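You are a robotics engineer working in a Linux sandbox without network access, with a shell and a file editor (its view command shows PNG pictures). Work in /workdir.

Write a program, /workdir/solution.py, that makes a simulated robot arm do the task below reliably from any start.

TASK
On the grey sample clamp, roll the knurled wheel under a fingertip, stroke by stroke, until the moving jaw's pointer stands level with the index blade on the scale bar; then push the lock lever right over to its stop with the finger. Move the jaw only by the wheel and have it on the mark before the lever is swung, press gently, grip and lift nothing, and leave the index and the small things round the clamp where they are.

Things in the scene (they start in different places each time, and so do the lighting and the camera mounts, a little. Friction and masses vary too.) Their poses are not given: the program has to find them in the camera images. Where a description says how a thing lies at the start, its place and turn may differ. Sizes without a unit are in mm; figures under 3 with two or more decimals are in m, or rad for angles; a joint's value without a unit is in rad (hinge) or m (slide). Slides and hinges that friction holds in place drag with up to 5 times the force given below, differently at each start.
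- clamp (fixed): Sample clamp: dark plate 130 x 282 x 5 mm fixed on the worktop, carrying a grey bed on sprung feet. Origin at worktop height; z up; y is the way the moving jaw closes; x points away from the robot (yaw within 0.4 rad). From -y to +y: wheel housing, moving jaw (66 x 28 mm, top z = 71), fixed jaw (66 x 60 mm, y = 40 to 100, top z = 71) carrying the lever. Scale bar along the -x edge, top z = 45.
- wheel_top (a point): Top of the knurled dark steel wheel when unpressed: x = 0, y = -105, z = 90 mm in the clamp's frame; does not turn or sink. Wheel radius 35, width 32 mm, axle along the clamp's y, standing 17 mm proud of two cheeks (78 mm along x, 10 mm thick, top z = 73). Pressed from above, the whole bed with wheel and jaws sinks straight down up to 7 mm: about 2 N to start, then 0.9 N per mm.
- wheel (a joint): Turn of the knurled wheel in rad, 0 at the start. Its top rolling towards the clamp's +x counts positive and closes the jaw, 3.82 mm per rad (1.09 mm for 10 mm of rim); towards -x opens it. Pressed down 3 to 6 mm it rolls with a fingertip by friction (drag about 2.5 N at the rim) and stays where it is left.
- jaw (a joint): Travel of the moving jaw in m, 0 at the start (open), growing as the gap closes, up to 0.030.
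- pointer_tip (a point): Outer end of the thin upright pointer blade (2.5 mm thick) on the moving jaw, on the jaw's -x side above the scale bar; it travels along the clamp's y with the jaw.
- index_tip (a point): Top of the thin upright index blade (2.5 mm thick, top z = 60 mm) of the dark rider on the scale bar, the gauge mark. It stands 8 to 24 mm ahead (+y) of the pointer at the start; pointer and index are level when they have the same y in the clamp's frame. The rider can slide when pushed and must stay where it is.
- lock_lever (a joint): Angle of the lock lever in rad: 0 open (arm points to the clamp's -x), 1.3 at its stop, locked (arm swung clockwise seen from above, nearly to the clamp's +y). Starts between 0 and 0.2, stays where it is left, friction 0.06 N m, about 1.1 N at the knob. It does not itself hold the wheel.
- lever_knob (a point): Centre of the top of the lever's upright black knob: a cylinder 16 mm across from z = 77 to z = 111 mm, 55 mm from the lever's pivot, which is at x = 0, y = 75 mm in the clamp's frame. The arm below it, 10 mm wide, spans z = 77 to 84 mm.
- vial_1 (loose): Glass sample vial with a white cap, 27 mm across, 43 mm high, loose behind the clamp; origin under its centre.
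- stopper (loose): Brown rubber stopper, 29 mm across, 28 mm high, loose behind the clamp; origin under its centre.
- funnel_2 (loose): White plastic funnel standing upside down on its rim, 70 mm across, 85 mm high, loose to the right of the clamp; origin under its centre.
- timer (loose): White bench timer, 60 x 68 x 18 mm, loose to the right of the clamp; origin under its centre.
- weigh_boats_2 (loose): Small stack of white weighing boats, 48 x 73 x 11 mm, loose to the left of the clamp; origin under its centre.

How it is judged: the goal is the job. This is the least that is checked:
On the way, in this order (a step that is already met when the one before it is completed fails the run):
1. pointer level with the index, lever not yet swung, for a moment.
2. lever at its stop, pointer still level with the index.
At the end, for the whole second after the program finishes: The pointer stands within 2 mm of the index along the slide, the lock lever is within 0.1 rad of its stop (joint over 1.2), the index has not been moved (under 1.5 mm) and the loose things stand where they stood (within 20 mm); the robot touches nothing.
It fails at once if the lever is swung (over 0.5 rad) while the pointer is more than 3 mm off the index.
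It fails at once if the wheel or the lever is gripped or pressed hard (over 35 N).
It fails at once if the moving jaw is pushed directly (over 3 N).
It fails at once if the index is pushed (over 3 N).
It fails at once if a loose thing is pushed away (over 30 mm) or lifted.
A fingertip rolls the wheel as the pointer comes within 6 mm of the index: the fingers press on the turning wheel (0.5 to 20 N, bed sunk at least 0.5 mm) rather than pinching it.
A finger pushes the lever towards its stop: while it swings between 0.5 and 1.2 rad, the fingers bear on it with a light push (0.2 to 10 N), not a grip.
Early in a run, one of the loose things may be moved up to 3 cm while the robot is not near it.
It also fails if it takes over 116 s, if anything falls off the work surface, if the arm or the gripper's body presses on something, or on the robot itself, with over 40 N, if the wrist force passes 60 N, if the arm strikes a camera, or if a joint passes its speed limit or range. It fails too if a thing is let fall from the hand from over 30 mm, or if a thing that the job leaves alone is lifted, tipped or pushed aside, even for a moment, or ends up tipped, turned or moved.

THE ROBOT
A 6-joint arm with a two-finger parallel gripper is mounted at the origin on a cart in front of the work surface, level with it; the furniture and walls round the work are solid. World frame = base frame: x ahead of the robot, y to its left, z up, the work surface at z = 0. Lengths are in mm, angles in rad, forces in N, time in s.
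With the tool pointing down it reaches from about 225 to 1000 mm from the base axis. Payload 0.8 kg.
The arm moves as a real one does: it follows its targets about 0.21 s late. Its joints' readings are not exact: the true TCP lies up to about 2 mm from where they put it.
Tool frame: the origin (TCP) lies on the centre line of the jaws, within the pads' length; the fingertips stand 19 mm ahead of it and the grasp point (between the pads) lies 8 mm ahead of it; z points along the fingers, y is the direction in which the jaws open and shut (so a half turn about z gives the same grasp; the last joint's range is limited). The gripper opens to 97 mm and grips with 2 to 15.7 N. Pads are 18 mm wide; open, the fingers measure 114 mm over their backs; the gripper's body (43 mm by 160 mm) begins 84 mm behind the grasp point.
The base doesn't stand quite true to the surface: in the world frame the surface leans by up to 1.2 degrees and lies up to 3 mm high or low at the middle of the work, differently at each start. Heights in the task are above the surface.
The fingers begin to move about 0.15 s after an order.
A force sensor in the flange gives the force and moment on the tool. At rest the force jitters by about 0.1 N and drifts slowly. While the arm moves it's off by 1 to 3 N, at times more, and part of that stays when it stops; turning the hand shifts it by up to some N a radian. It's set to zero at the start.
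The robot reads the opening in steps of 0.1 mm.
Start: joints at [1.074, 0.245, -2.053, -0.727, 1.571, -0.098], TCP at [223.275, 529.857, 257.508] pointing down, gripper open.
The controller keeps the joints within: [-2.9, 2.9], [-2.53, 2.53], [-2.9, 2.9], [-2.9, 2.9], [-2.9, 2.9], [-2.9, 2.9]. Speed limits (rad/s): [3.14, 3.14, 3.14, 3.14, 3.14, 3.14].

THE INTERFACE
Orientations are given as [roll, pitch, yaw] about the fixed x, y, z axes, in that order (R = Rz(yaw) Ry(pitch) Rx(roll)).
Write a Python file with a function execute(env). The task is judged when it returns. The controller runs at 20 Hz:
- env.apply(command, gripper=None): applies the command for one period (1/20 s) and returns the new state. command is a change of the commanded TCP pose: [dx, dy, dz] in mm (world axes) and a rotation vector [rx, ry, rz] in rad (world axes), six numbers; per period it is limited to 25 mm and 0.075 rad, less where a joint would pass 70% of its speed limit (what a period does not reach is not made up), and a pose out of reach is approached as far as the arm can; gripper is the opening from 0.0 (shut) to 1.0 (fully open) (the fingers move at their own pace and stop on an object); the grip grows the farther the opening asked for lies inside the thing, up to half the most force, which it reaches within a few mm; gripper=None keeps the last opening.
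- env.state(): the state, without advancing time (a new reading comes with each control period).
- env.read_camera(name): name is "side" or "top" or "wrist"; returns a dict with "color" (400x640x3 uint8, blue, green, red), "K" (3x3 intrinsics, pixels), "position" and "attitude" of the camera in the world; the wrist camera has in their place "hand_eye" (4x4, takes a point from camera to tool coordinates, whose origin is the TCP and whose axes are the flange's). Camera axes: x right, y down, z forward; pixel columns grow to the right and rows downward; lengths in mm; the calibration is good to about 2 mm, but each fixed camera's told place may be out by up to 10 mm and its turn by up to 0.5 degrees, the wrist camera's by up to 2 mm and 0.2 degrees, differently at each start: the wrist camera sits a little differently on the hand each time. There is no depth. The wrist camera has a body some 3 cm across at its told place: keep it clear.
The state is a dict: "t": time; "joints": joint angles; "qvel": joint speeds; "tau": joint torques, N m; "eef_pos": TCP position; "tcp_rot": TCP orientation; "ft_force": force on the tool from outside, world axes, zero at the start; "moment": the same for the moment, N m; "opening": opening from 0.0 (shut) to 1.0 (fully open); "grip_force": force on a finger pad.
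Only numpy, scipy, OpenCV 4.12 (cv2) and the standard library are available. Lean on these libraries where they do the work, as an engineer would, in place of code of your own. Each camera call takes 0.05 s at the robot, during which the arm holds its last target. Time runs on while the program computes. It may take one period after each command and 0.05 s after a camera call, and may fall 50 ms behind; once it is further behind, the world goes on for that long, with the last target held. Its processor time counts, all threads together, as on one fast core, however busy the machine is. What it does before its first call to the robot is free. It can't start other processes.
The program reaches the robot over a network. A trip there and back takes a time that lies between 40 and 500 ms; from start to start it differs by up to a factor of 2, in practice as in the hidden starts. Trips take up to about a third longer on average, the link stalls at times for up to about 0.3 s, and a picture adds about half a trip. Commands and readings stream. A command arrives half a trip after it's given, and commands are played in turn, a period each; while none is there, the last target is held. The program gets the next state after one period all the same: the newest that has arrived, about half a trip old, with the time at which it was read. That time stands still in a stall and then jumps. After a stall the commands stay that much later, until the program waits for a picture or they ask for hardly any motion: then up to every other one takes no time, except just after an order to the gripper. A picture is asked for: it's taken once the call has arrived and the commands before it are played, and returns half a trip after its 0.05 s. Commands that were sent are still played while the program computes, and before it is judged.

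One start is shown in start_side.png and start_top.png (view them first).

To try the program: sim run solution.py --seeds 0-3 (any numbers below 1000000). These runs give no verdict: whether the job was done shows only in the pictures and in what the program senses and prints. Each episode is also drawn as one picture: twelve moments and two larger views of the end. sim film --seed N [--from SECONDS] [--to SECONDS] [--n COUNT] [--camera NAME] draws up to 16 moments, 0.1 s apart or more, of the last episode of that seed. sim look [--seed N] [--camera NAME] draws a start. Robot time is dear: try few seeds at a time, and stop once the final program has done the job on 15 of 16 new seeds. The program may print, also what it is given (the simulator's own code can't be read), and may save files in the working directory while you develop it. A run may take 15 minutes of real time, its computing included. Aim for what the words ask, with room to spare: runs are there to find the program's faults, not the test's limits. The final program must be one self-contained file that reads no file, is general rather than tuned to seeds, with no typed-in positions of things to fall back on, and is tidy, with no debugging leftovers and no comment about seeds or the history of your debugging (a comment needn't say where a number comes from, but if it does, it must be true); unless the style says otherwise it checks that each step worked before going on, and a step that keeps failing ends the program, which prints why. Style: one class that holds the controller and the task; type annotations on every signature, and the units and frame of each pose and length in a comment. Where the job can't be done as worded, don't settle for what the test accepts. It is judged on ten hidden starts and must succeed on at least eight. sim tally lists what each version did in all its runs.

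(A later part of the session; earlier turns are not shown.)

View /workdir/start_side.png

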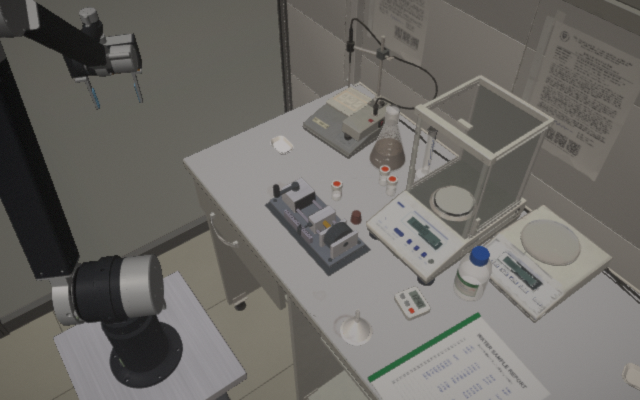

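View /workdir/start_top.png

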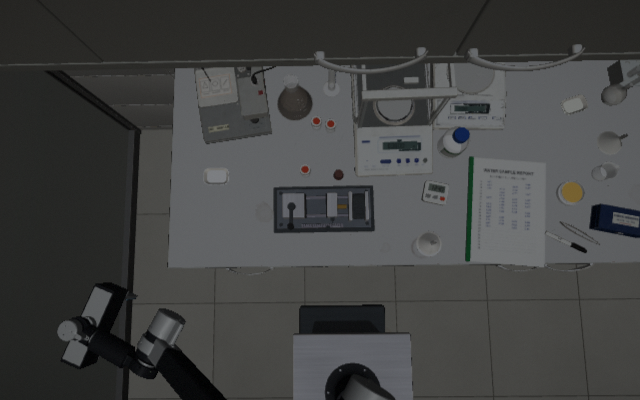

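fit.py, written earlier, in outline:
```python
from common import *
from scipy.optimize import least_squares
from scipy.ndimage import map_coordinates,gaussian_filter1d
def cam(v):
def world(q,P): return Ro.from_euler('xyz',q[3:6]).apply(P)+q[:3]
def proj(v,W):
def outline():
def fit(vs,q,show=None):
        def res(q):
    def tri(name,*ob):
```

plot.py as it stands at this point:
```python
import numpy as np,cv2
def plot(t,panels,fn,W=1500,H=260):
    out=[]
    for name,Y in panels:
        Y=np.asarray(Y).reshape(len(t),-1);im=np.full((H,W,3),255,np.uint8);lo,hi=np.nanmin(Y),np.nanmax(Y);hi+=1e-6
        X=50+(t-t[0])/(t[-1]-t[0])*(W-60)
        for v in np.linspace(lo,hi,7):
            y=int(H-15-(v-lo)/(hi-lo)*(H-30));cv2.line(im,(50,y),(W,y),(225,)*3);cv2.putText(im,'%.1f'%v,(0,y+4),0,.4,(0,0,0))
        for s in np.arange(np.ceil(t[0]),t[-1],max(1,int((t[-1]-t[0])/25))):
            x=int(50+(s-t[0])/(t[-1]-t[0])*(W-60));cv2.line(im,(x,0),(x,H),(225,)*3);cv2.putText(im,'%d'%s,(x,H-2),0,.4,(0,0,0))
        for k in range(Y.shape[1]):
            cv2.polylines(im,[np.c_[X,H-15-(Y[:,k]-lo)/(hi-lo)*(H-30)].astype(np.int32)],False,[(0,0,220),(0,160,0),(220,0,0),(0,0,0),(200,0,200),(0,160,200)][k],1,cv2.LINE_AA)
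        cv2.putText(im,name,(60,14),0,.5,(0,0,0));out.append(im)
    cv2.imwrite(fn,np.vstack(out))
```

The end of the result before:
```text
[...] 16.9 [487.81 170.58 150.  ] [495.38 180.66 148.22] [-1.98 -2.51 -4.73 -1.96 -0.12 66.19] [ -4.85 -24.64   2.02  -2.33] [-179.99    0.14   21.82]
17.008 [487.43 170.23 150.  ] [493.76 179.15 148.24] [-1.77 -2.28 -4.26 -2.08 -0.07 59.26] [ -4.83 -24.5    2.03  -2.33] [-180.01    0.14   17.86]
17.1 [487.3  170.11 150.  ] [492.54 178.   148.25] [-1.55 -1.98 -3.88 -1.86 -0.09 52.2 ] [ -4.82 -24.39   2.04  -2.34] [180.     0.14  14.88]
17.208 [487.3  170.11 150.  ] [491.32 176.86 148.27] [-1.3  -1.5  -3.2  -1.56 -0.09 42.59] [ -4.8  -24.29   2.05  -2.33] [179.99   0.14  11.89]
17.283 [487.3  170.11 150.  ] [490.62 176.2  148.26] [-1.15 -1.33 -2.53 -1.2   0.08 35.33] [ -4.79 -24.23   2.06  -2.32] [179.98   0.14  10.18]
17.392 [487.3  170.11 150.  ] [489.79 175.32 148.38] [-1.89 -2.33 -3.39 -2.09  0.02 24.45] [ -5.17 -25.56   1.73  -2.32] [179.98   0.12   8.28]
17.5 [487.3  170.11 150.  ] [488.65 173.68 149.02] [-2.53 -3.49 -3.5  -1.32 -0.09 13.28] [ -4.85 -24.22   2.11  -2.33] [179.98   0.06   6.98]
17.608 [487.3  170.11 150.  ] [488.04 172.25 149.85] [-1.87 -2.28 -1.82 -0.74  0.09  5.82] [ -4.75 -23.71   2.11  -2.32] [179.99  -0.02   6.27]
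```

```bash
cd /workdir; cat > solution.py <<'E'
"""Roll the sample clamp's wheel until the pointer meets the index, then lock the lever.

Units are mm, rad, N and s throughout. Frames:
  world  the robot's base frame;
  clamp  origin on the worktop, z up, y the way the jaw closes, x away from the robot;
  tool   origin at the TCP, z along the fingers, y the way they open.
The fingers stay shut and pointing down. "Yaw" is the angle of the tool's x in the clamp frame.
"""
from typing import Any, Callable

import cv2
import numpy as np
from scipy.ndimage import gaussian_filter1d, map_coordinates, uniform_filter1d
from scipy.optimize import least_squares
from scipy.spatial.transform import Rotation

Array = np.ndarray
View = dict[str, Array]  # "grey" image, "K", camera "rotation" and "position" (world, mm)

PERIOD = 0.05  # s
TIP_AHEAD = 19.0  # mm, fingertips ahead of the TCP along tool z
TIP_HALF = 8.5  # mm, half thickness of the shut fingers along tool y

# Shape of the clamp: mm, clamp frame.
PLATE_CENTRE = np.array([0.0, -11.0, 0.0])
PLATE_HALF = np.array([65.0, 141.0])
PLATE_TOP = 5.0
WHEEL_TOP = np.array([0.0, -105.0, 90.0])
WHEEL_RADIUS = 35.0
JAW_PER_RIM = 3.82 / WHEEL_RADIUS  # mm of jaw for a mm of rim
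PIVOT = np.array([0.0, 75.0, 0.0])
LEVER_LENGTH = 55.0
KNOB_RADIUS = 8.0
KNOB_TOP = 111.0
LEVER_STOP = 1.3  # rad
# Bars seen from above: (x range, y range searched, height of the top, width along y).
JAW_BAR = ((-20.0, 28.0), (-45.0, 5.0), 71.0, 28.0)
RIDER_BAR = ((-61.0, -52.0), (-36.0, 0.0), 49.0, 12.0)
POINTER_X, POINTER_Z, BLADE_WIDTH = (-48.0, -42.0), 60.0, 2.5

WHEEL_YAW = np.pi / 2  # rad; with a finger on the wheel the camera then hangs over the gauge
CLEAR_Z = 135.0  # mm, clamp frame: fingertip height that clears the whole clamp
HOVER_Z = 102.0  # mm, clamp frame: fingertip height that clears the wheel
PUSH_Z = 92.0  # mm, clamp frame: fingertip height beside the knob
MAX_STROKE = 42.0  # mm of rim
PRESS_DEPTH = 4.5  # mm the bed is sunk in a stroke
LEVEL = 0.4  # mm between pointer and index that counts as level
FORCE_LIMIT = 22.0  # N, any contact above this is broken off


class ClampSetter:
    """Motion controller, vision and task sequence. A failed step raises RuntimeError."""

    def __init__(self, env: Any) -> None:
        self.env = env
        self.state: dict[str, Any] = env.state()
        # Commanded TCP pose: world frame, mm.
        self.position: Array = np.array(self.state["eef_pos"], float)
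        self.attitude: Rotation = Rotation.from_euler("xyz", self.state["tcp_rot"])
        # Clamp frame in the world: origin in mm and rotation.
        self.origin: Array = np.zeros(3)
        self.frame: Rotation = Rotation.identity()
        self.hand_eye: Array = np.eye(4)  # camera to tool, mm
        self.force_zero: Array = np.zeros(3)  # N, world axes
        self.wheel_z: float = WHEEL_TOP[2]  # mm, clamp frame; refined by touch
        self.index_y: float = float(np.mean(RIDER_BAR[1]))  # mm, clamp frame; refined by sight

    # ------------------------------------------------------------------ motion

    def to_world(self, points: Array) -> Array:
        """Clamp-frame points (mm, any leading shape) in the world frame (mm)."""
        return np.asarray(points, float) @ self.frame.as_matrix().T + self.origin

    def to_clamp(self, points: Array) -> Array:
        """World points (mm) in the clamp frame (mm)."""
        return (np.asarray(points, float) - self.origin) @ self.frame.as_matrix()

    def tool_pose(self, tip: Array, yaw: float) -> tuple[Array, Rotation]:
        """World TCP pose (mm) for a fingertip point (mm, clamp frame) and yaw (rad)."""
        attitude = self.frame * Rotation.from_euler("xyz", [np.pi, 0.0, yaw])
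        return self.to_world(np.add(tip, [0.0, 0.0, TIP_AHEAD])), attitude

    def tip(self) -> Array:
        """Measured fingertip point: mm, clamp frame."""
        attitude = Rotation.from_euler("xyz", self.state["tcp_rot"])
        return self.to_clamp(self.state["eef_pos"] + attitude.apply([0.0, 0.0, TIP_AHEAD]))

    def force(self) -> Array:
        """Force on the tool since the last taring: N, clamp axes."""
        return self.frame.inv().apply(self.state["ft_force"] - self.force_zero)

    def command(self, position: Array, attitude: Rotation) -> None:
        """Command a TCP pose (mm, world) for one period, fingers shut."""
        turn = (attitude * self.attitude.inv()).as_rotvec()
        self.state = self.env.apply(np.r_[position - self.position, turn], 0.0)
        self.position, self.attitude = position, attitude

    def hold(self) -> None:
        """Keep the commanded pose for one period."""
        self.command(self.position, self.attitude)

    def move(self, tip: Array, yaw: float, speed: float = 180.0) -> None:
        """Smooth straight move of the fingertip (mm, clamp frame) at a mean speed in mm/s."""
        goal, goal_attitude = self.tool_pose(tip, yaw)
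        start, start_attitude = self.position, self.attitude
        turn = (goal_attitude * start_attitude.inv()).as_rotvec()
        duration = max(np.linalg.norm(goal - start) / speed, np.linalg.norm(turn) / 0.8, 0.3)
        for share in self.ease(duration):
            self.command(start + share * (goal - start),
                         Rotation.from_rotvec(share * turn) * start_attitude)

    @staticmethod
    def ease(duration: float) -> Array:
        """Shares of a path, one for each period, that start and end at rest."""
        steps = int(np.ceil(duration / PERIOD))
        return (1.0 - np.cos(np.pi * np.arange(1, steps + 1) / steps)) / 2.0

    def settle(self, tolerance: float = 0.7, timeout: float = 2.0) -> None:
        """Wait until the TCP is read within a tolerance (mm) of its commanded place."""
        for _ in range(int(timeout / PERIOD)):
            self.hold()
            near = np.linalg.norm(self.state["eef_pos"] - self.position) < tolerance
            if near and np.abs(self.state["qvel"]).max() < 0.03:
                return

    def mean_reading(self, key: str, periods: int) -> Array:
        """Average of a state entry while holding still."""
        readings = []
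        for _ in range(periods):
            self.hold()
            readings.append(self.state[key])
        return np.mean(readings, axis=0)

    def tare(self) -> None:
        """Zero the force; the arm must be at rest and touch nothing."""
        self.force_zero = self.mean_reading("ft_force", 4)

    def follow(self, path: list[tuple[Array, float]], stop: Callable[[], bool]) -> bool:
        """Play (fingertip in mm in the clamp frame, yaw) pairs; True if stop() cut them short."""
        for tip, yaw in path:
            self.command(*self.tool_pose(tip, yaw))
            if stop():
                return True
        return False

    def overloaded(self) -> bool:
        """Whether the contact force is above the limit."""
        return bool(np.linalg.norm(self.force()) > FORCE_LIMIT)

    def rise(self, height: float) -> None:
        """Lift the fingertip straight up to a height (mm, clamp frame) if it is lower."""
        tip = self.to_clamp(self.position) - [0.0, 0.0, TIP_AHEAD]
        if tip[2] < height:
            yaw = (self.frame.inv() * self.attitude).as_euler("xyz")[2]
            self.move(np.r_[tip[:2], height], yaw, 70.0)

    # ------------------------------------------------------------------ vision

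    def photograph(self, camera: Array, yaw: float) -> View:
        """Wrist picture with the camera over camera[:2] and the fingertip at height camera[2].

        The point is in mm in the clamp frame.
        """
        offset = Rotation.from_euler("xyz", [np.pi, 0.0, yaw]).apply(self.hand_eye[:3, 3])
        self.move(np.subtract(camera, [offset[0], offset[1], 0.0]), yaw)
        self.settle(1.5)
        picture = self.env.read_camera("wrist")
        self.hold()
        tool = Rotation.from_euler("xyz", self.state["tcp_rot"]).as_matrix()
        return {"grey": cv2.cvtColor(picture["color"], cv2.COLOR_BGR2GRAY).astype(float),
                "K": picture["K"], "rotation": tool @ self.hand_eye[:3, :3],
                "position": self.state["eef_pos"] + tool @ self.hand_eye[:3, 3]}

    @staticmethod
    def project(view: View, points: Array) -> Array:
        """Pixels (column, row) of world points (mm)."""
        rays = (points - view["position"]) @ view["rotation"] @ view["K"].T
        return rays[..., :2] / rays[..., 2:]

    def sample(self, view: View, points: Array) -> Array:
        """Grey values at clamp-frame points (mm); NaN outside the picture."""
        pixels = self.project(view, self.to_world(points))
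        return map_coordinates(view["grey"], [pixels[..., 1], pixels[..., 0]],
                               order=1, cval=np.nan)

    def find_plate(self) -> None:
        """Rough clamp frame: match the dark plate's outline in the top camera's picture."""
        picture = self.env.read_camera("top")
        cell, corner = 3.0, np.array([200.0, -600.0])  # mm; map of the worktop in reach, world
        to_plane = np.column_stack([[cell, 0, 0], [0, cell, 0],
                                    np.r_[corner, PLATE_TOP] - picture["position"]])
        rotation = Rotation.from_euler("xyz", picture["attitude"]).as_matrix()
        grey = cv2.cvtColor(picture["color"], cv2.COLOR_BGR2GRAY).astype(np.float32)
        plan = cv2.warpPerspective(grey, picture["K"] @ rotation.T @ to_plane, (240, 420),
                                   flags=cv2.INTER_LINEAR | cv2.WARP_INVERSE_MAP,
                                   borderMode=cv2.BORDER_REPLICATE)
        half = np.array([45, 62])  # cells
        east, north = np.meshgrid(*(np.arange(-h, h + 1) * cell for h in half))
        matches = []
        for yaw in np.arange(-0.5, 0.51, 0.025):
            outside = np.maximum(abs(np.cos(yaw) * east + np.sin(yaw) * north) - PLATE_HALF[0],
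                                 abs(np.cos(yaw) * north - np.sin(yaw) * east) - PLATE_HALF[1])
            bands = [((low < outside) & (outside <= low + 18)).astype(np.float32)
                     for low in (-18, 0)]
            inner, outer = (cv2.matchTemplate(plan, b / b.sum(), cv2.TM_CCORR) for b in bands)
            weights = sum(b / b.sum() for b in bands) / 2
            variance = cv2.matchTemplate(plan**2, weights, cv2.TM_CCORR) - (inner + outer)**2 / 4
            contrast = (outer - inner) / 2 / np.sqrt(np.maximum(variance, 0) + 4)
            _, score, _, place = cv2.minMaxLoc(contrast)
            matches.append((score, yaw, place))
        score, yaw, place = max(matches)
        if score < 0.65:
            raise RuntimeError(f"no clamp in the top picture (best match {score:.2f})")
        self.frame = Rotation.from_euler("z", yaw)
        self.origin = np.r_[corner + (half + place) * cell, 0.0] - self.frame.apply(PLATE_CENTRE)

    def plate_edges(self, view: View, reach: float) -> tuple[Array, Array, Array]:
        """Plate outline points and outward normals (mm, clamp frame), and the pixels of the
        dark-to-light edges found within a reach (mm) of them."""
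        points, normals = [], []
        for axis in (0, 1):
            for side in (-1.0, 1.0):
                for along in np.linspace(-0.95, 0.95, 40):
                    share = np.roll([side, along], axis)
                    points.append(PLATE_CENTRE + np.r_[share * PLATE_HALF, PLATE_TOP])
                    normals.append(side * np.eye(3)[axis])
        points, normals = np.array(points), np.array(normals)
        facing = np.sum((self.to_clamp(view["position"]) - points) * normals, axis=1) > 0
        points[facing, 2] = 0.0  # where the plate's side shows, its foot is the outline
        offsets = np.arange(-reach, reach + 0.01, 0.2)
        probes = points[:, None] + normals[:, None] * offsets[:, None]
        slope = gaussian_filter1d(self.sample(view, probes), 3.0, order=1, axis=1, mode="nearest")
        found = slope.max(axis=1) > 1.5  # false for probes that leave the picture
        edges = probes[found, slope[found].argmax(axis=1)]
        return points[found], normals[found], self.project(view, self.to_world(edges))

    def fit_plate(self, views: list[View]) -> None:
        """Refine the clamp frame on the plate's outline in wrist pictures."""
        def misfit(pose: Array, edges: list[tuple[Array, Array, Array]]) -> Array:
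            """Edge distances (pixels) for a clamp pose: world origin (mm), Euler angles."""
            frame = Rotation.from_euler("xyz", pose[3:])
            terms = [pose[3:5] * 40.0]  # the worktop is nearly level
            for view, (points, normals, pixels) in zip(views, edges):
                start, end = (self.project(view, frame.apply(p) + pose[:3])
                              for p in (points, points + np.cross(normals, [0, 0, 1])))
                along, off = end - start, pixels - start
                terms.append((off[:, 0] * along[:, 1] - off[:, 1] * along[:, 0])
                             / np.linalg.norm(along, axis=1))
            return np.concatenate(terms)

        for reach in (24.0, 12.0, 5.0, 2.5):
            edges = [self.plate_edges(view, reach) for view in views]
            if min(len(points) for points, _, _ in edges) < 20:
                raise RuntimeError("the plate's outline is not in the wrist pictures")
            fit = least_squares(misfit, np.r_[self.origin, self.frame.as_euler("xyz")],
                                args=(edges,), loss="cauchy", f_scale=reach / 8,
                                x_scale=[1, 1, 1, 0.005, 0.005, 0.005], max_nfev=30)
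            self.origin, self.frame = fit.x[:3], Rotation.from_euler("xyz", fit.x[3:])
        agreeing = int(np.sum(np.abs(fit.fun) < 0.7))
        if agreeing < 110 or np.abs(fit.x[3:5]).max() > 0.05 or abs(fit.x[2]) > 12.0:
            raise RuntimeError(f"the plate's outline does not fit ({agreeing} edge points agree)")

    def find_bar(self, view: View, x_range: tuple[float, float], y_range: tuple[float, float],
                 height: float, width: float, bright: bool) -> float:
        """Centre y of a bright or dark bar of known width and height; all mm, clamp frame."""
        step = 0.1
        xs = np.arange(*x_range, 0.5)
        ys = np.arange(y_range[0] - width / 2, y_range[1] + width / 2, step)
        grid = np.stack(np.meshgrid(xs, ys, [height], indexing="ij"), axis=-1)[:, :, 0]
        patch = uniform_filter1d(self.sample(view, grid), len(xs) // 2, axis=0)
        slope = gaussian_filter1d(patch, 5.0, order=1, axis=1, mode="nearest") / step
        slope *= 1.0 if bright else -1.0
        span = round(width / step)
        score = np.sqrt(np.maximum(slope[:, :-span], 0) * np.maximum(-slope[:, span:], 0))
        if not score.max() > 0.06 * patch.mean():
            raise RuntimeError(f"the gauge's {width:g} mm wide part is not to be seen")
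        return float(ys[np.unravel_index(score.argmax(), score.shape)[1]] + width / 2)

    def read_gauge(self, yaw: float, height: float) -> float:
        """How far the index stands ahead of the pointer (mm along clamp y).

        The camera looks down the plane of the index, which leaves no parallax, and from the
        jaw's side, which sets the rider off against the worktop. Height is the fingertip's.
        """
        for _ in range(3):
            view = self.photograph(np.array([15.0, self.index_y, height]), yaw)
            try:
                index = self.find_bar(view, *RIDER_BAR, bright=False)
                jaw = self.find_bar(view, *JAW_BAR, bright=True)
                pointer = self.find_bar(view, POINTER_X, (jaw - 2.0, jaw + 2.0), POINTER_Z,
                                        BLADE_WIDTH, bright=False)
            except RuntimeError as error:
                trouble = error
                continue
            self.index_y = index
            return index - pointer
        raise trouble

    def lever_angle(self, view: View) -> float:
        """Lever angle (rad) at which the knob's outline covers the darkest pixels."""
        angles = np.arange(-0.2, 1.5, 0.005)
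        turns = np.linspace(0.0, 2 * np.pi, 24, endpoint=False)
        knob = np.array([[r * np.cos(t), r * np.sin(t), z] for t in turns
                         for r in (KNOB_RADIUS / 2, KNOB_RADIUS) for z in (88.0, 100.0, KNOB_TOP)])
        centres = np.array([self.lever_point(angle, 0.0, 0.0) for angle in angles])
        shade = np.nan_to_num(self.sample(view, centres[:, None] + knob), nan=255.0).mean(axis=1)
        if shade.min() > 0.5 * np.median(shade):
            raise RuntimeError("the lever's knob is not to be seen")
        return float(angles[shade.argmin()])

    # ------------------------------------------------------------------ task

    def survey(self) -> float:
        """Locate the clamp and return the lever's angle (rad)."""
        self.hand_eye = np.array(self.env.read_camera("wrist")["hand_eye"])
        for attempts_left in (2, 1, 0):
            try:
                self.find_plate()
                views = [self.photograph(np.array([-5.0, 75.0, 170.0]), WHEEL_YAW)]
                # At rest the reading equals the true command, which the first reading only nears.
                self.position = self.mean_reading("eef_pos", 3)
                views.append(self.photograph(np.array([-5.0, -70.0, 170.0]), WHEEL_YAW))
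                self.fit_plate(views)
                return self.lever_angle(views[0])
            except RuntimeError:
                if not attempts_left:
                    raise
                self.move(np.array([-200.0, 300.0, 230.0]), WHEEL_YAW)
                self.settle()

    def touch_wheel(self) -> None:
        """Find the height of the wheel's top by touch."""
        heights = np.arange(WHEEL_TOP[2] + 6.0, WHEEL_TOP[2] - 9.0, -4.0 * PERIOD)
        self.move(np.r_[WHEEL_TOP[:2], heights[0]], WHEEL_YAW, 40.0)
        self.settle()
        self.tare()
        trace: list[tuple[float, float]] = []

        def touching() -> bool:
            trace.append((self.tip()[2], self.force()[2]))
            return len(trace) > 3 and min(f for _, f in trace[-3:]) > 1.5

        if not self.follow([(np.r_[WHEEL_TOP[:2], z], WHEEL_YAW) for z in heights], touching):
            raise RuntimeError("the fingertip did not meet the wheel")
        self.wheel_z = trace[-3][0] + 0.2
        self.rise(self.wheel_z + 5.0)

    def rim_point(self, rim: float, depth: float) -> Array:
        """Fingertip point (mm, clamp frame) after rolling a length of rim (mm) from the middle,
        the bed sunk by depth (mm). The flat tip rides the crest, then its edge rides the arc."""
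        flat = np.clip(rim, -TIP_HALF, TIP_HALF)
        angle = (rim - flat) / WHEEL_RADIUS
        return np.array([flat + WHEEL_RADIUS * np.sin(angle), WHEEL_TOP[1],
                         self.wheel_z - depth - WHEEL_RADIUS * (1 - np.cos(angle))])

    def stroke(self, rim: float, depth: float) -> None:
        """Roll the wheel by a signed length of rim (mm), pressed down by depth (mm)."""
        start = self.rim_point(-rim / 2, depth)
        # Coming down aslant starts the joints in the stroke's direction, so they do not stick.
        self.move(start + [-4.0 * np.sign(rim), 0.0, depth + 5.0], WHEEL_YAW, 70.0)
        self.settle(1.0)
        self.tare()
        self.move(start, WHEEL_YAW, 20.0)
        self.settle(0.8, 1.2)
        path = [(self.rim_point((share - 0.5) * rim, depth), WHEEL_YAW)
                for share in self.ease(0.4 + abs(rim) / 35.0)]
        if self.follow(path, self.overloaded):
            raise RuntimeError("too much force on the wheel")
        self.settle(1.5, 1.0)
        self.rise(HOVER_Z)

    def set_jaw(self) -> None:
        """Stroke the wheel and read the gauge in turn until the pointer is level."""
        gap = self.read_gauge(WHEEL_YAW, HOVER_Z)
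        print(f"index {gap:.1f} mm ahead of the pointer")
        self.touch_wheel()
        depth, poor_strokes = PRESS_DEPTH, 0
        while abs(gap) > LEVEL:
            if self.state["t"] > 85.0:
                raise RuntimeError(f"out of time with the pointer {gap:.1f} mm off")
            rim = float(np.clip(gap / JAW_PER_RIM, -MAX_STROKE, MAX_STROKE))
            self.stroke(rim, depth)
            before, gap = gap, self.read_gauge(WHEEL_YAW, HOVER_Z)
            print(f"stroke of {rim:.0f} mm, {depth:.1f} mm deep: {gap:.1f} mm to go")
            poor_strokes = poor_strokes + 1 if (before - gap) / (rim * JAW_PER_RIM) < 0.3 else 0
            if poor_strokes >= 4:
                raise RuntimeError("the wheel does not turn under the fingertip")

    @staticmethod
    def lever_point(angle: float, behind: float, height: float) -> Array:
        """Point (mm, clamp frame) a distance behind the knob's axis along its way, at a height,
        for a lever angle (rad)."""
        return PIVOT + Rotation.from_euler("z", -angle).apply([-LEVER_LENGTH, -behind, height])

    def push_lever(self, angle: float) -> None:
        """Swing the lever from an angle (rad) to its stop with the back of one finger."""
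        contact = KNOB_RADIUS + TIP_HALF  # mm from the knob's axis to the fingers' centre
        first, last = angle - 0.16, LEVER_STOP - 0.09
        self.rise(CLEAR_Z)
        self.move(self.lever_point(first, contact, CLEAR_Z), -first)
        self.settle(1.5)
        self.tare()
        descent = [(self.lever_point(first, contact, CLEAR_Z + share * (PUSH_Z - CLEAR_Z)), -first)
                   for share in self.ease(1.3)]
        if self.follow(descent, lambda: self.force()[2] > 5.0):
            raise RuntimeError("the finger met something on its way down beside the knob")
        swing = first + (last - first) * self.ease(0.4 + (last - first) / 0.4)
        if self.follow([(self.lever_point(a, contact, PUSH_Z), -a) for a in swing],
                       self.overloaded):
            raise RuntimeError("the lever is blocked")
        self.settle(0.5, 1.5)
        # The hand no longer turns, so a rise over the present force means the stop.
        self.tare()
        way = np.array([np.sin(last), np.cos(last), 0.0])
        creep = [(self.lever_point(a, contact, PUSH_Z), -last)
                 for a in np.arange(last, LEVER_STOP + 0.12, 1.5 * PERIOD / LEVER_LENGTH)]
        self.follow(creep, lambda: -self.force() @ way > 4.0)
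        self.move(self.lever_point(last - 0.08, contact, PUSH_Z), -last, 30.0)
        self.rise(CLEAR_Z)

    def lock(self, angle: float) -> None:
        """Push the lever from an angle (rad) until the camera sees it at its stop."""
        for _ in range(2):
            self.push_lever(angle)
            angle = self.lever_angle(self.photograph(np.r_[PIVOT[:2], CLEAR_Z], -np.pi / 2))
            print(f"lever seen at {angle:.2f} rad")
            if angle > LEVER_STOP - 0.07:
                return
        raise RuntimeError("the lever does not reach its stop")

    def run(self) -> None:
        """Do the whole task; if a step fails, lift the hand clear and say why."""
        try:
            angle = self.survey()
            self.set_jaw()
            self.lock(angle)
            gap = self.read_gauge(-np.pi / 2, CLEAR_Z)
            print(f"done: lever locked, pointer {gap:.1f} mm from the index")
        except RuntimeError as error:
            print(f"stopped: {error}")
            self.rise(CLEAR_Z)
        self.settle()


def execute(env: Any) -> None:
    """Entry point."""
    ClampSetter(env).run()
E
cat > devtail.py <<'E'

import pickle,time
class Dev(ClampSetter):
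    def __init__(s,env):
        super().__init__(env);s.log=[];s.views=[];s.ev=[];s.bars=[]
    def command(s,p,a):
        super().command(p,a)
        s.log.append(dict(t=s.state['t'],cmd=s.to_clamp(p)-[0,0,19],tip=s.tip(),f=s.force(),st=s.state))
    def photograph(s,c,y):
        v=super().photograph(c,y);w=dict(v);w['grey']=v['grey'].astype(np.uint8);w['t']=s.state['t'];s.views.append(w);return v
    def find_bar(s,*a,**k):
        r=super().find_bar(*a,**k);s.bars.append(round(r,2));return r
    def fit_plate(s,v):
        o=s.origin.copy();super().fit_plate(v);print('fit',np.round(s.origin,1),np.round(s.origin-o,1),np.round(s.frame.as_euler('xyz',degrees=True),2))
for nm in ('stroke','touch_wheel','push_lever','tare'):
    def mk(nm):
        def f(s,*a):
            t=s.state['t'];i=len(s.log)
            try: return getattr(ClampSetter,nm)(s,*a)
            finally: s.ev.append((nm,t,s.state['t'],i,len(s.log),a))
        return f
    setattr(Dev,nm,mk(nm))
def execute(env):
    d=Dev(env)
    try: d.run()
    finally:
        fn='d/r_%d_%d.pkl'%(round(d.origin[0]),round(d.origin[1]))
        print(fn,'wheel_z %.2f'%d.wheel_z,'bars',d.bars,'lever0',[round(e[5][0],3) for e in d.ev if e[0]=='push_lever'])
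        pickle.dump(dict(log=d.log,views=d.views,ev=d.ev,origin=d.origin,frame=d.frame.as_matrix(),wheel_z=d.wheel_z),open(fn,'wb'))
E
cat > off.py <<'E'
from fit import *
import solution as S
C,a,top,views,log=pickle.load(open('d/p1.pkl','rb'))
class E:
    def state(s): return log[0][1]
    def read_camera(s,n): return top
c=S.ClampSetter(E());c.find_plate();print(c.origin)
V=[dict(grey=cv2.cvtColor(v[0]['color'],6).astype(float),K=v[0]['K'],rotation=cam(v)[:3,:3],position=cam(v)[:3,3]) for v in views]
c.fit_plate([V[5],V[0]]);print(c.origin,c.frame.as_euler('xyz',degrees=True))
print(c.lever_angle(V[5]),c.lever_angle(V[6]))
for v in V[:3]:
    j=c.find_bar(v,*S.JAW_BAR,bright=True);print(c.to_clamp(v['position']),c.find_bar(v,*S.RIDER_BAR,bright=False),j,c.find_bar(v,S.POINTER_X,(j-2,j+2),60,2.5,False))
E
python3 off.py
```

```text
[543.9  205.95   0.  ]
[536.81 204.38   1.97] [0.36 0.01 6.15]
0.02500000000000019 0.045000000000000207
[ 22.87   0.17 321.82] -20.299999999999777 -33.999999999999844 -34.29999999999982
[ 22.64 -35.04 282.08] -20.59999999999978 -34.29999999999985 -34.79999999999983
[ 22.63 -35.26 254.05] -20.299999999999777 -33.999999999999844 -34.699999999999825
```

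```bash
cd /workdir; cat solution.py devtail.py > dev.py; sim run dev.py --seeds 0
cat > show.py <<'E'
import sys,pickle,numpy as np
from plot import plot
d=pickle.load(open(sys.argv[1],'rb'));t0,t1=map(float,sys.argv[2:4]);L=[l for l in d['log'] if t0<=l['t']<=t1]
t=np.array([l['t'] for l in L]);c=np.array([l['cmd'] for l in L]);p=np.array([l['tip'] for l in L]);f=np.array([l['f'] for l in L])
if len(sys.argv)>4:
    def ang(p): 
        v=p[:,:2]-[0,75];return 55*(np.arctan2(v[:,1],-v[:,0])+np.arctan2(16.5,55))
    plot(t,[('arc mm (stop 71.5)',np.c_[ang(c),ang(p)]),('radius',np.clip(np.c_[np.hypot(c[:,0],c[:,1]-75),np.hypot(p[:,0],p[:,1]-75)],50,65)),('z',np.c_[c[:,2],p[:,2]]),('F',f),('open',[l['st']['opening']*97 for l in L])],'m.png')
else:
    def dep(p): return np.clip(d['wheel_z']-35+np.sqrt(35**2-np.clip(abs(p[:,0])-8.5,0,34)**2)-p[:,2],-3,20)
    plot(t,[('x',np.c_[c[:,0],p[:,0]]),('depth',np.c_[dep(c),dep(p)]),('y',np.c_[c[:,1],p[:,1]]),('F',f),('open',[l['st']['opening']*97 for l in L])],'m.png')
print([(e[0],round(e[1],1),round(e[2],1)) for e in d['ev'] if e[0]!='tare'])
E
```

```text
seed 0: ran (61.48 s, 0.16 s of it while the program computed)
  peaks (forces smoothed over 0.04 s; joint_speed as a share of its limit): {'wrist_N': 8.84, 'joint_speed': 0.45}
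  printed:
    fit [537.1 204.    1.9] [-6.8 -1.9  1.9] [ 0.51 -0.16  6.24]
    index 14.1 mm ahead of the pointer
    stroke of 42 mm, 4.5 mm deep: 9.5 mm to go
    stroke of 42 mm, 4.5 mm deep: 4.7 mm to go
    stroke of 42 mm, 4.5 mm deep: -0.8 mm to go
    stroke of -7 mm, 4.5 mm deep: 0.3 mm to go
    lever seen at 1.32 rad
    done: lever locked, pointer 0.4 mm from the index
    d/r_537_204.pkl wheel_z 92.01 bars [-19.6, -33.2, -33.7, -19.6, -28.4, -29.1, -19.6, -23.4, -24.3, -19.6, -18.3, -18.8, -19.7, -19.6, -20.0, -16.7, -16.9, -17.1] lever0 [0.03]
seed 0 drawn, picture: /workdir/pics/film_3_0.png
1 run
```

View /workdir/pics/film_3_0.png

```bash
cd /workdir; python3 show.py d/r_537_204.pkl 42 57 l; cp m.png z.png; python3 show.py d/r_537_204.pkl 10 40
```

View /workdir/m.png

View /workdir/z.png

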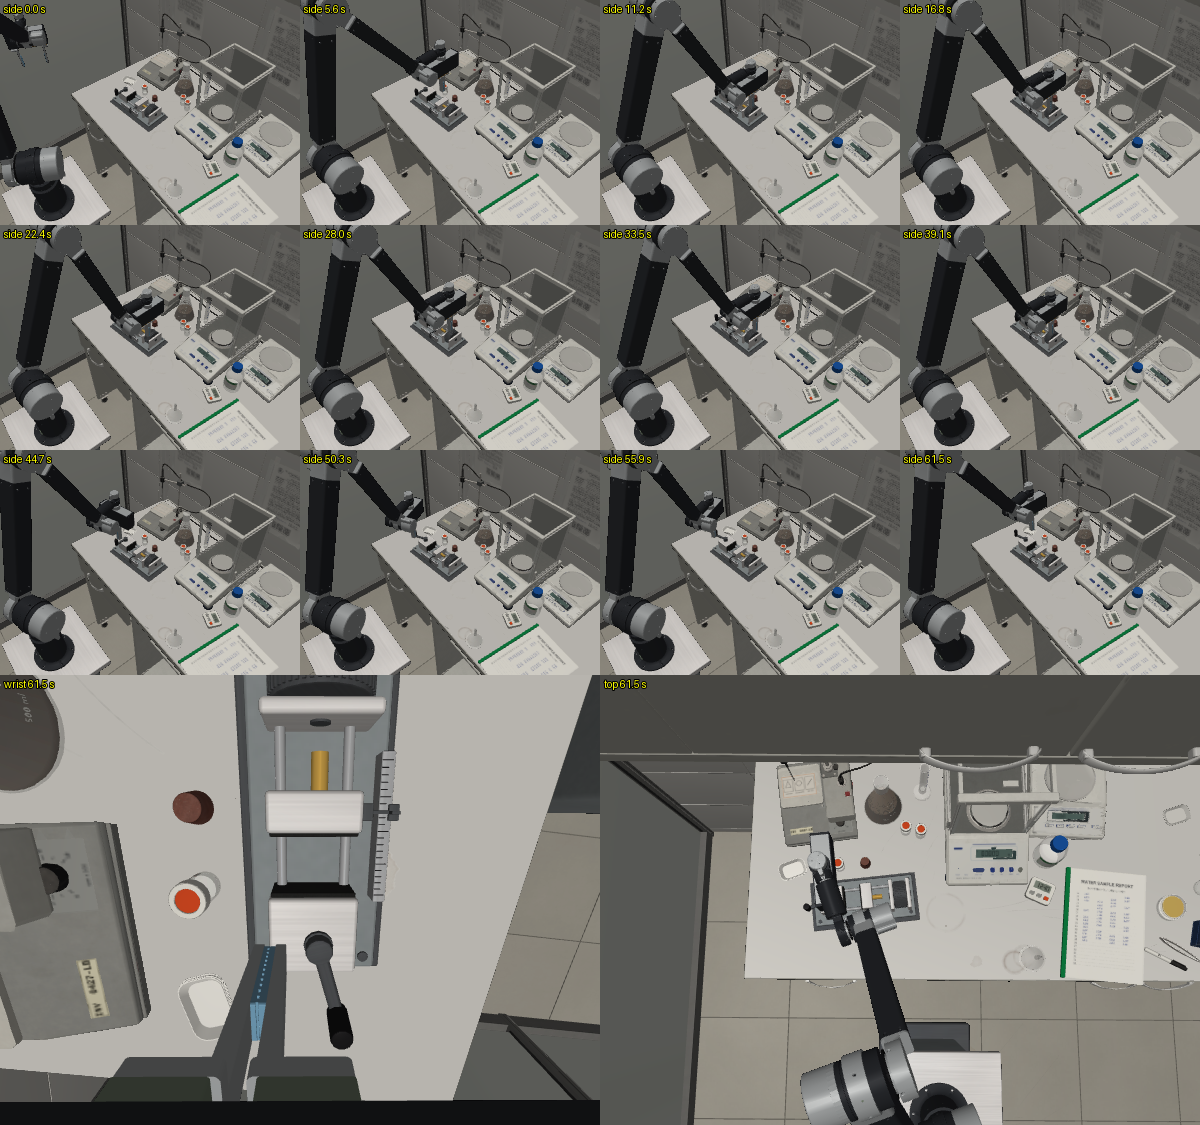

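```text
[('touch_wheel', 8.6, 12.9), ('stroke', 12.9, 18.7), ('stroke', 20.1, 25.9), ('stroke', 27.6, 33.5), ('stroke', 34.9, 39.7), ('push_lever', 41.3, 56.2)]
[('touch_wheel', 8.6, 12.9), ('stroke', 12.9, 18.7), ('stroke', 20.1, 25.9), ('stroke', 27.6, 33.5), ('stroke', 34.9, 39.7), ('push_lever', 41.3, 56.2)]
```

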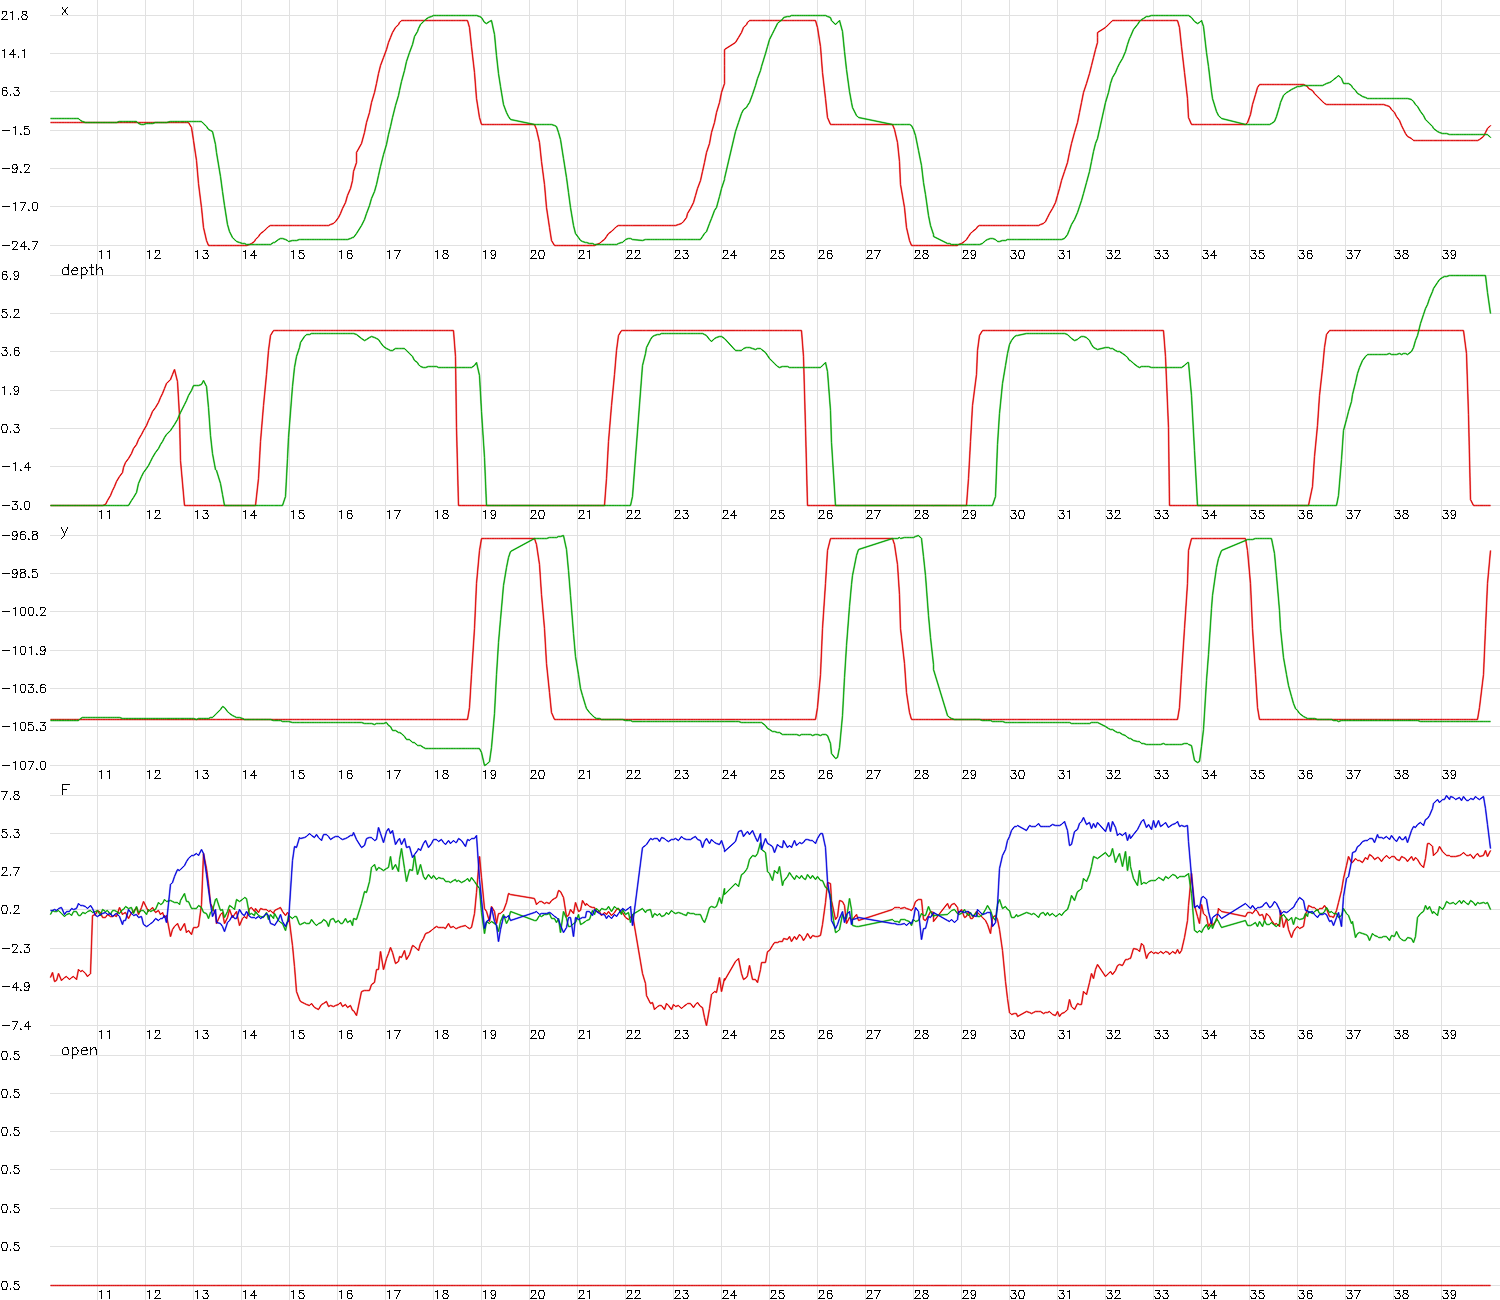

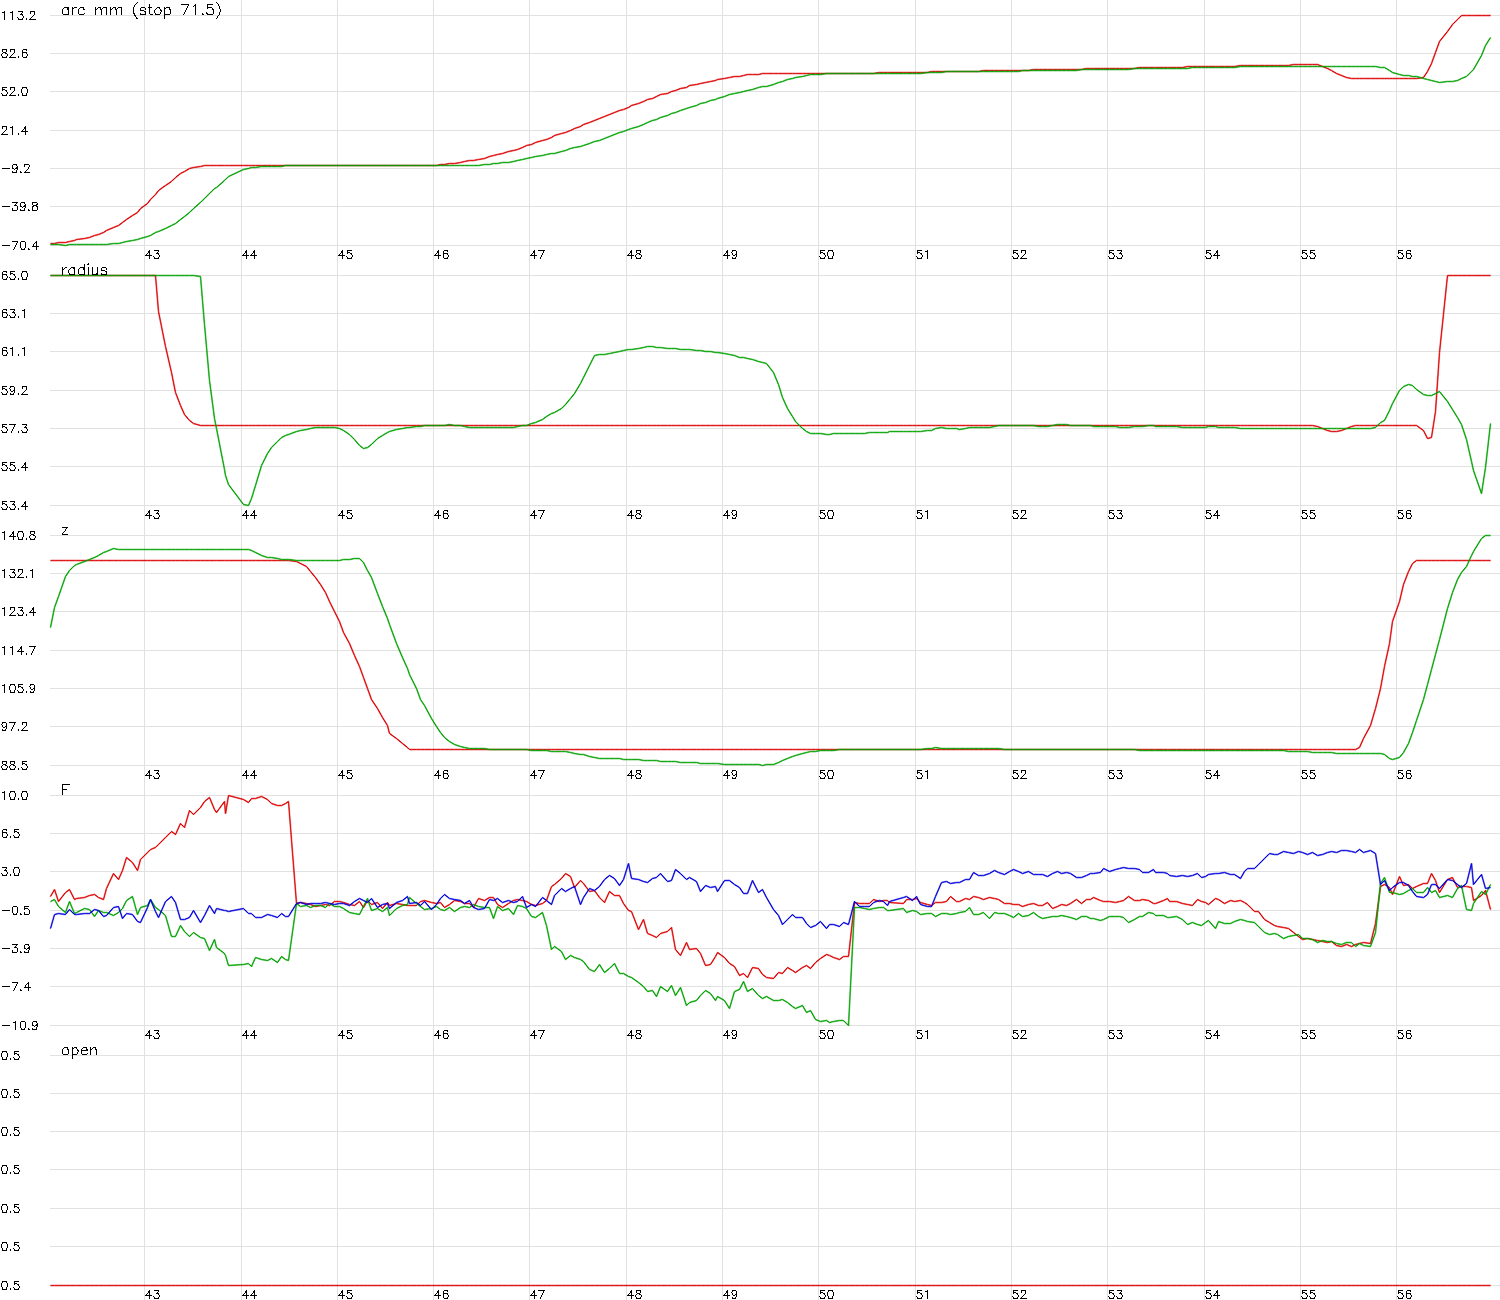

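```bash
cd /workdir; cat > ed.py <<'E'
s=open('solution.py').read()
def rep(a,b):
    global s
    assert s.count(a)==1,a
    s=s.replace(a,b)
def between(a,b,new):
    global s
    i=s.index(a);j=s.index(b,i);s=s[:i]+new+s[j:]
between('HOVER_Z =','\n\nclass','''HOVER_Z = 105.0  # mm, clamp frame: fingertip height that clears the wheel
SURVEY_Z = 170.0  # mm, clamp frame: fingertip height for pictures of the plate and the lever
PUSH_Z = 92.0  # mm, clamp frame: fingertip height beside the knob
MAX_ADVANCE = 5.0  # mm of jaw in one stroke
EXTRA_RIM = 3.0  # mm of rim that setting down and lifting off add to a stroke
PRESS_DEPTH, MAX_DEPTH = 4.8, 7.8  # mm below the wheel's top: at first, and if the wheel slips
LEVEL = 0.6  # mm between pointer and index that counts as level
FORCE_LIMIT = 20.0  # N, any contact above this is broken off
LAST_STROKE_TIME = 82.0  # s, leaves time for the lever
''')
between('    def hold(self)','    @staticmethod\n    def ease','''    def hold(self, periods: int = 1) -> None:
        """Keep the commanded pose for some periods."""
        for _ in range(periods):
            self.command(self.position, self.attitude)

    def move(self, tip: Array, yaw: float, speed: float = 180.0) -> None:
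        """Move the fingertip to a point (mm, clamp frame) and yaw (rad); speed in mm/s."""
        self.move_tcp(*self.tool_pose(tip, yaw), speed)

    def move_tcp(self, goal: Array, goal_attitude: Rotation, speed: float = 180.0) -> None:
        """Smooth straight move to a TCP pose (mm, world) at a mean speed in mm/s."""
        start, start_attitude = self.position, self.attitude
        turn = (goal_attitude * start_attitude.inv()).as_rotvec()
        duration = max(np.linalg.norm(goal - start) / speed, np.linalg.norm(turn) / 0.8, 0.3)
        for share in self.ease(duration):
            self.command(start + share * (goal - start),
                         Rotation.from_rotvec(share * turn) * start_attitude)

''')
between('    def photograph','        picture = self.env.read_camera("wrist")','''    def photograph(self, x: float, y: float, height: float) -> View:
        """Wrist picture with the camera over (x, y), fingertip at a height; mm, clamp frame.

        The yaw is always the same, so the camera's mounting error is the same in all pictures.
        """
        offset = Rotation.from_euler("xyz", [np.pi, 0.0, WHEEL_YAW]).apply(self.hand_eye[:3, 3])
        self.move(np.array([x - offset[0], y - offset[1], height]), WHEEL_YAW)
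        self.settle(1.5)
''')
rep('def read_gauge(self, yaw: float, height: float)','def read_gauge(self, height: float = HOVER_Z)')
rep('''sets the rider off against the worktop. Height is the fingertip's.
''','''sets the rider off against the worktop. The height is the
        fingertip's (mm, clamp frame).
''')
rep('self.photograph(np.array([15.0, self.index_y, height]), yaw)','self.photograph(15.0, self.index_y, height)')
between('    def survey','    def rim_point','''    def survey(self) -> float:
        """Locate the clamp and return the lever's angle (rad)."""
        self.hand_eye = np.array(self.env.read_camera("wrist")["hand_eye"])
        out_of_view = self.position, self.attitude
        for _ in range(2):
            try:
                self.find_plate()
                views = [self.photograph(-5.0, PIVOT[1], SURVEY_Z)]
                # Only once the arm has moved and settled does the reading equal the command.
                self.position = self.mean_reading("eef_pos", 3)
                views.append(self.photograph(-5.0, -70.0, SURVEY_Z))
                self.fit_plate(views)
                return self.lever_angle(views[0])
            except RuntimeError as error:
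                trouble = error
                self.move_tcp(*out_of_view)
                self.settle()
        raise trouble

    def touch_wheel(self) -> None:
        """Find the height of the wheel's top by touch."""
        heights = np.arange(WHEEL_TOP[2] + 9.0, WHEEL_TOP[2] - 10.0, -5.0 * PERIOD)
        self.move(np.r_[WHEEL_TOP[:2], heights[0]], WHEEL_YAW, 40.0)
        self.settle()
        self.tare()
        loaded: list[float] = []  # mm, fingertip heights in the present run of loaded readings

        def touching() -> bool:
            if self.force()[2] > 1.5:
                loaded.append(self.tip()[2])
            else:
                loaded.clear()
            return len(set(loaded)) >= 4

        if not self.follow([(np.r_[WHEEL_TOP[:2], z], WHEEL_YAW) for z in heights], touching):
            raise RuntimeError("the fingertip did not meet the wheel")
        self.wheel_z = loaded[0] + 0.2
        self.rise(HOVER_Z)

''')
between('    def stroke','    @staticmethod\n    def lever_point','''    def stroke(self, rim: float, depth: float) -> float:
        """Roll a signed length of rim (mm), pressed down by depth (mm); returns the press (N)."""
        if rim < 0:
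            depth -= 1.5  # joint friction makes the arm sag as it draws in
        start = self.rim_point(-rim / 2, depth)
        # Coming down aslant starts the joints in the stroke's direction, so they do not stick.
        self.move(start + [-4.0 * np.sign(rim), 0.0, depth + 5.0], WHEEL_YAW, 70.0)
        self.settle(1.0)
        self.tare()
        self.move(start, WHEEL_YAW, 20.0)
        self.hold(6)
        path = [(self.rim_point((share - 0.5) * rim, depth), WHEEL_YAW)
                for share in self.ease(0.4 + abs(rim) / 35.0)]
        if self.follow(path + path[-1:] * 4, self.overloaded):
            raise RuntimeError("too much force on the wheel")
        press = self.mean_reading("ft_force", 4)[2] - self.force_zero[2]
        self.rise(HOVER_Z)
        return float(press)

    def set_jaw(self) -> None:
        """Stroke the wheel and read the gauge in turn until the pointer is level."""
        gap = self.read_gauge()
        print(f"index {gap:.1f} mm ahead of the pointer")
        self.touch_wheel()
        depth, poor_strokes = PRESS_DEPTH, 0
        while abs(gap) > LEVEL:
            if poor_strokes >= 4:
                raise RuntimeError("the wheel does not turn under the fingertip")
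            if self.state["t"] > LAST_STROKE_TIME:
                raise RuntimeError(f"out of time with the pointer {gap:.1f} mm off")
            advance = gap / np.ceil(abs(gap) / MAX_ADVANCE)
            rim = advance / JAW_PER_RIM - np.sign(gap) * EXTRA_RIM * (poor_strokes == 0)
            press = self.stroke(rim, depth)
            before, gap = gap, self.read_gauge()
            print(f"stroke of {rim:.0f} mm at {press:.1f} N: {gap:.1f} mm to go")
            if (before - gap) / advance > 0.6:
                poor_strokes = 0
                continue
            poor_strokes += 1
            if press < 3.0:
                self.touch_wheel()
            else:
                depth = min(depth + 1.0, MAX_DEPTH)

''')
between('        self.move(self.lever_point(first, contact, CLEAR_Z), -first)','        if self.follow(descent','''        # Aslant, as on the wheel: the arm is already reaching out when the swing begins.
        beside = self.lever_point(first, contact, PUSH_Z)
        slant = np.array([-16.0, -4.0, CLEAR_Z - PUSH_Z])
        self.move(beside + slant, -first)
        self.settle(1.0)
        self.tare()
        descent = [(beside + (1 - share) * slant, -first) for share in self.ease(1.3)]
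''')
rep('''beside the knob")
''','''beside the knob")
        self.settle(0.5, 1.2)
''')
rep('1.5 * PERIOD / LEVER_LENGTH','2.5 * PERIOD / LEVER_LENGTH')
rep('LEVER_STOP + 0.12','LEVER_STOP + 0.16')
rep('self.photograph(np.r_[PIVOT[:2], CLEAR_Z], -np.pi / 2)','self.photograph(-5.0, PIVOT[1] + 25.0, CLEAR_Z)')
rep('LEVER_STOP - 0.07:','LEVER_STOP - 0.05:')
rep('''            gap = self.read_gauge(-np.pi / 2, CLEAR_Z)
''','''            gap = self.read_gauge(CLEAR_Z)
            if abs(gap) > 1.5:
                raise RuntimeError(f"the pointer is {gap:.1f} mm off after locking")
''')
open('solution.py','w').write(s)
E
python3 ed.py; sed -i 's/def photograph(s,c,y)/def photograph(s,*a)/; s/photograph(c,y)/photograph(*a)/' devtail.py; cat solution.py devtail.py > dev.py; sim run dev.py --seeds 1-3
```

```text
seed 1: ran (22.11 s, 0.72 s of it while the program computed)
  peaks (forces smoothed over 0.04 s; joint_speed as a share of its limit): {'wrist_N': 0.51, 'joint_speed': 0.31}
  printed:
    stopped: the plate's outline does not fit (125 edge points agree)
    d/r_546_237.pkl wheel_z 90.00 bars [] lever0 []
seed 2: ran (62.15 s, 0.6 s of it while the program computed)
  peaks (forces smoothed over 0.04 s; joint_speed as a share of its limit): {'wrist_N': 12.6, 'joint_speed': 0.48}
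  printed:
    fit [498.2  78.7  -3.2] [-8.3 -6.8 -3.2] [  0.44   0.75 -19.42]
    index 17.6 mm ahead of the pointer
    stroke of 37 mm at 7.3 N: 13.4 mm to go
    stroke of 38 mm at 6.6 N: 9.0 mm to go
    stroke of 38 mm at 6.8 N: 4.5 mm to go
    stroke of 38 mm at 6.9 N: 0.1 mm to go
    lever seen at 1.25 rad
    done: lever locked, pointer 0.1 mm from the index
    d/r_498_79.pkl wheel_z 91.92 bars [-16.4, -33.4, -34.0, -16.4, -29.3, -29.8, -16.4, -25.0, -25.4, -16.4, -20.5, -20.9, -16.5, -16.1, -16.6, -16.8, -16.3, -16.9] lever0 [0.125]
seed 3: ran (50.89 s, 0.11 s of it while the program computed)
  peaks (forces smoothed over 0.04 s; joint_speed as a share of its limit): {'wrist_N': 11.04, 'joint_speed': 0.47}
  printed:
    fit [524.6 174.8  -3.9] [ 0.9  7.8 -3.9] [ 0.16 -0.47  1.69]
    index 9.4 mm ahead of the pointer
    stroke of 40 mm at 4.8 N: 5.1 mm to go
    stroke of 20 mm at 6.3 N: 2.1 mm to go
    stroke of 16 mm at 6.1 N: 0.6 mm to go
    lever seen at 1.26 rad
    done: lever locked, pointer 0.5 mm from the index
    d/r_525_175.pkl wheel_z 91.98 bars [-24.2, -33.5, -33.6, -24.1, -28.6, -29.2, -24.3, -26.2, -26.4, -24.1, -24.3, -24.7, -24.5, -24.7, -25.0] lever0 [0.09]
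seed 1 drawn, picture: /workdir/pics/film_6_1.png
seed 2 drawn, picture: /workdir/pics/film_6_2.png
seed 3 drawn, picture: /workdir/pics/film_6_3.png
3 run
```

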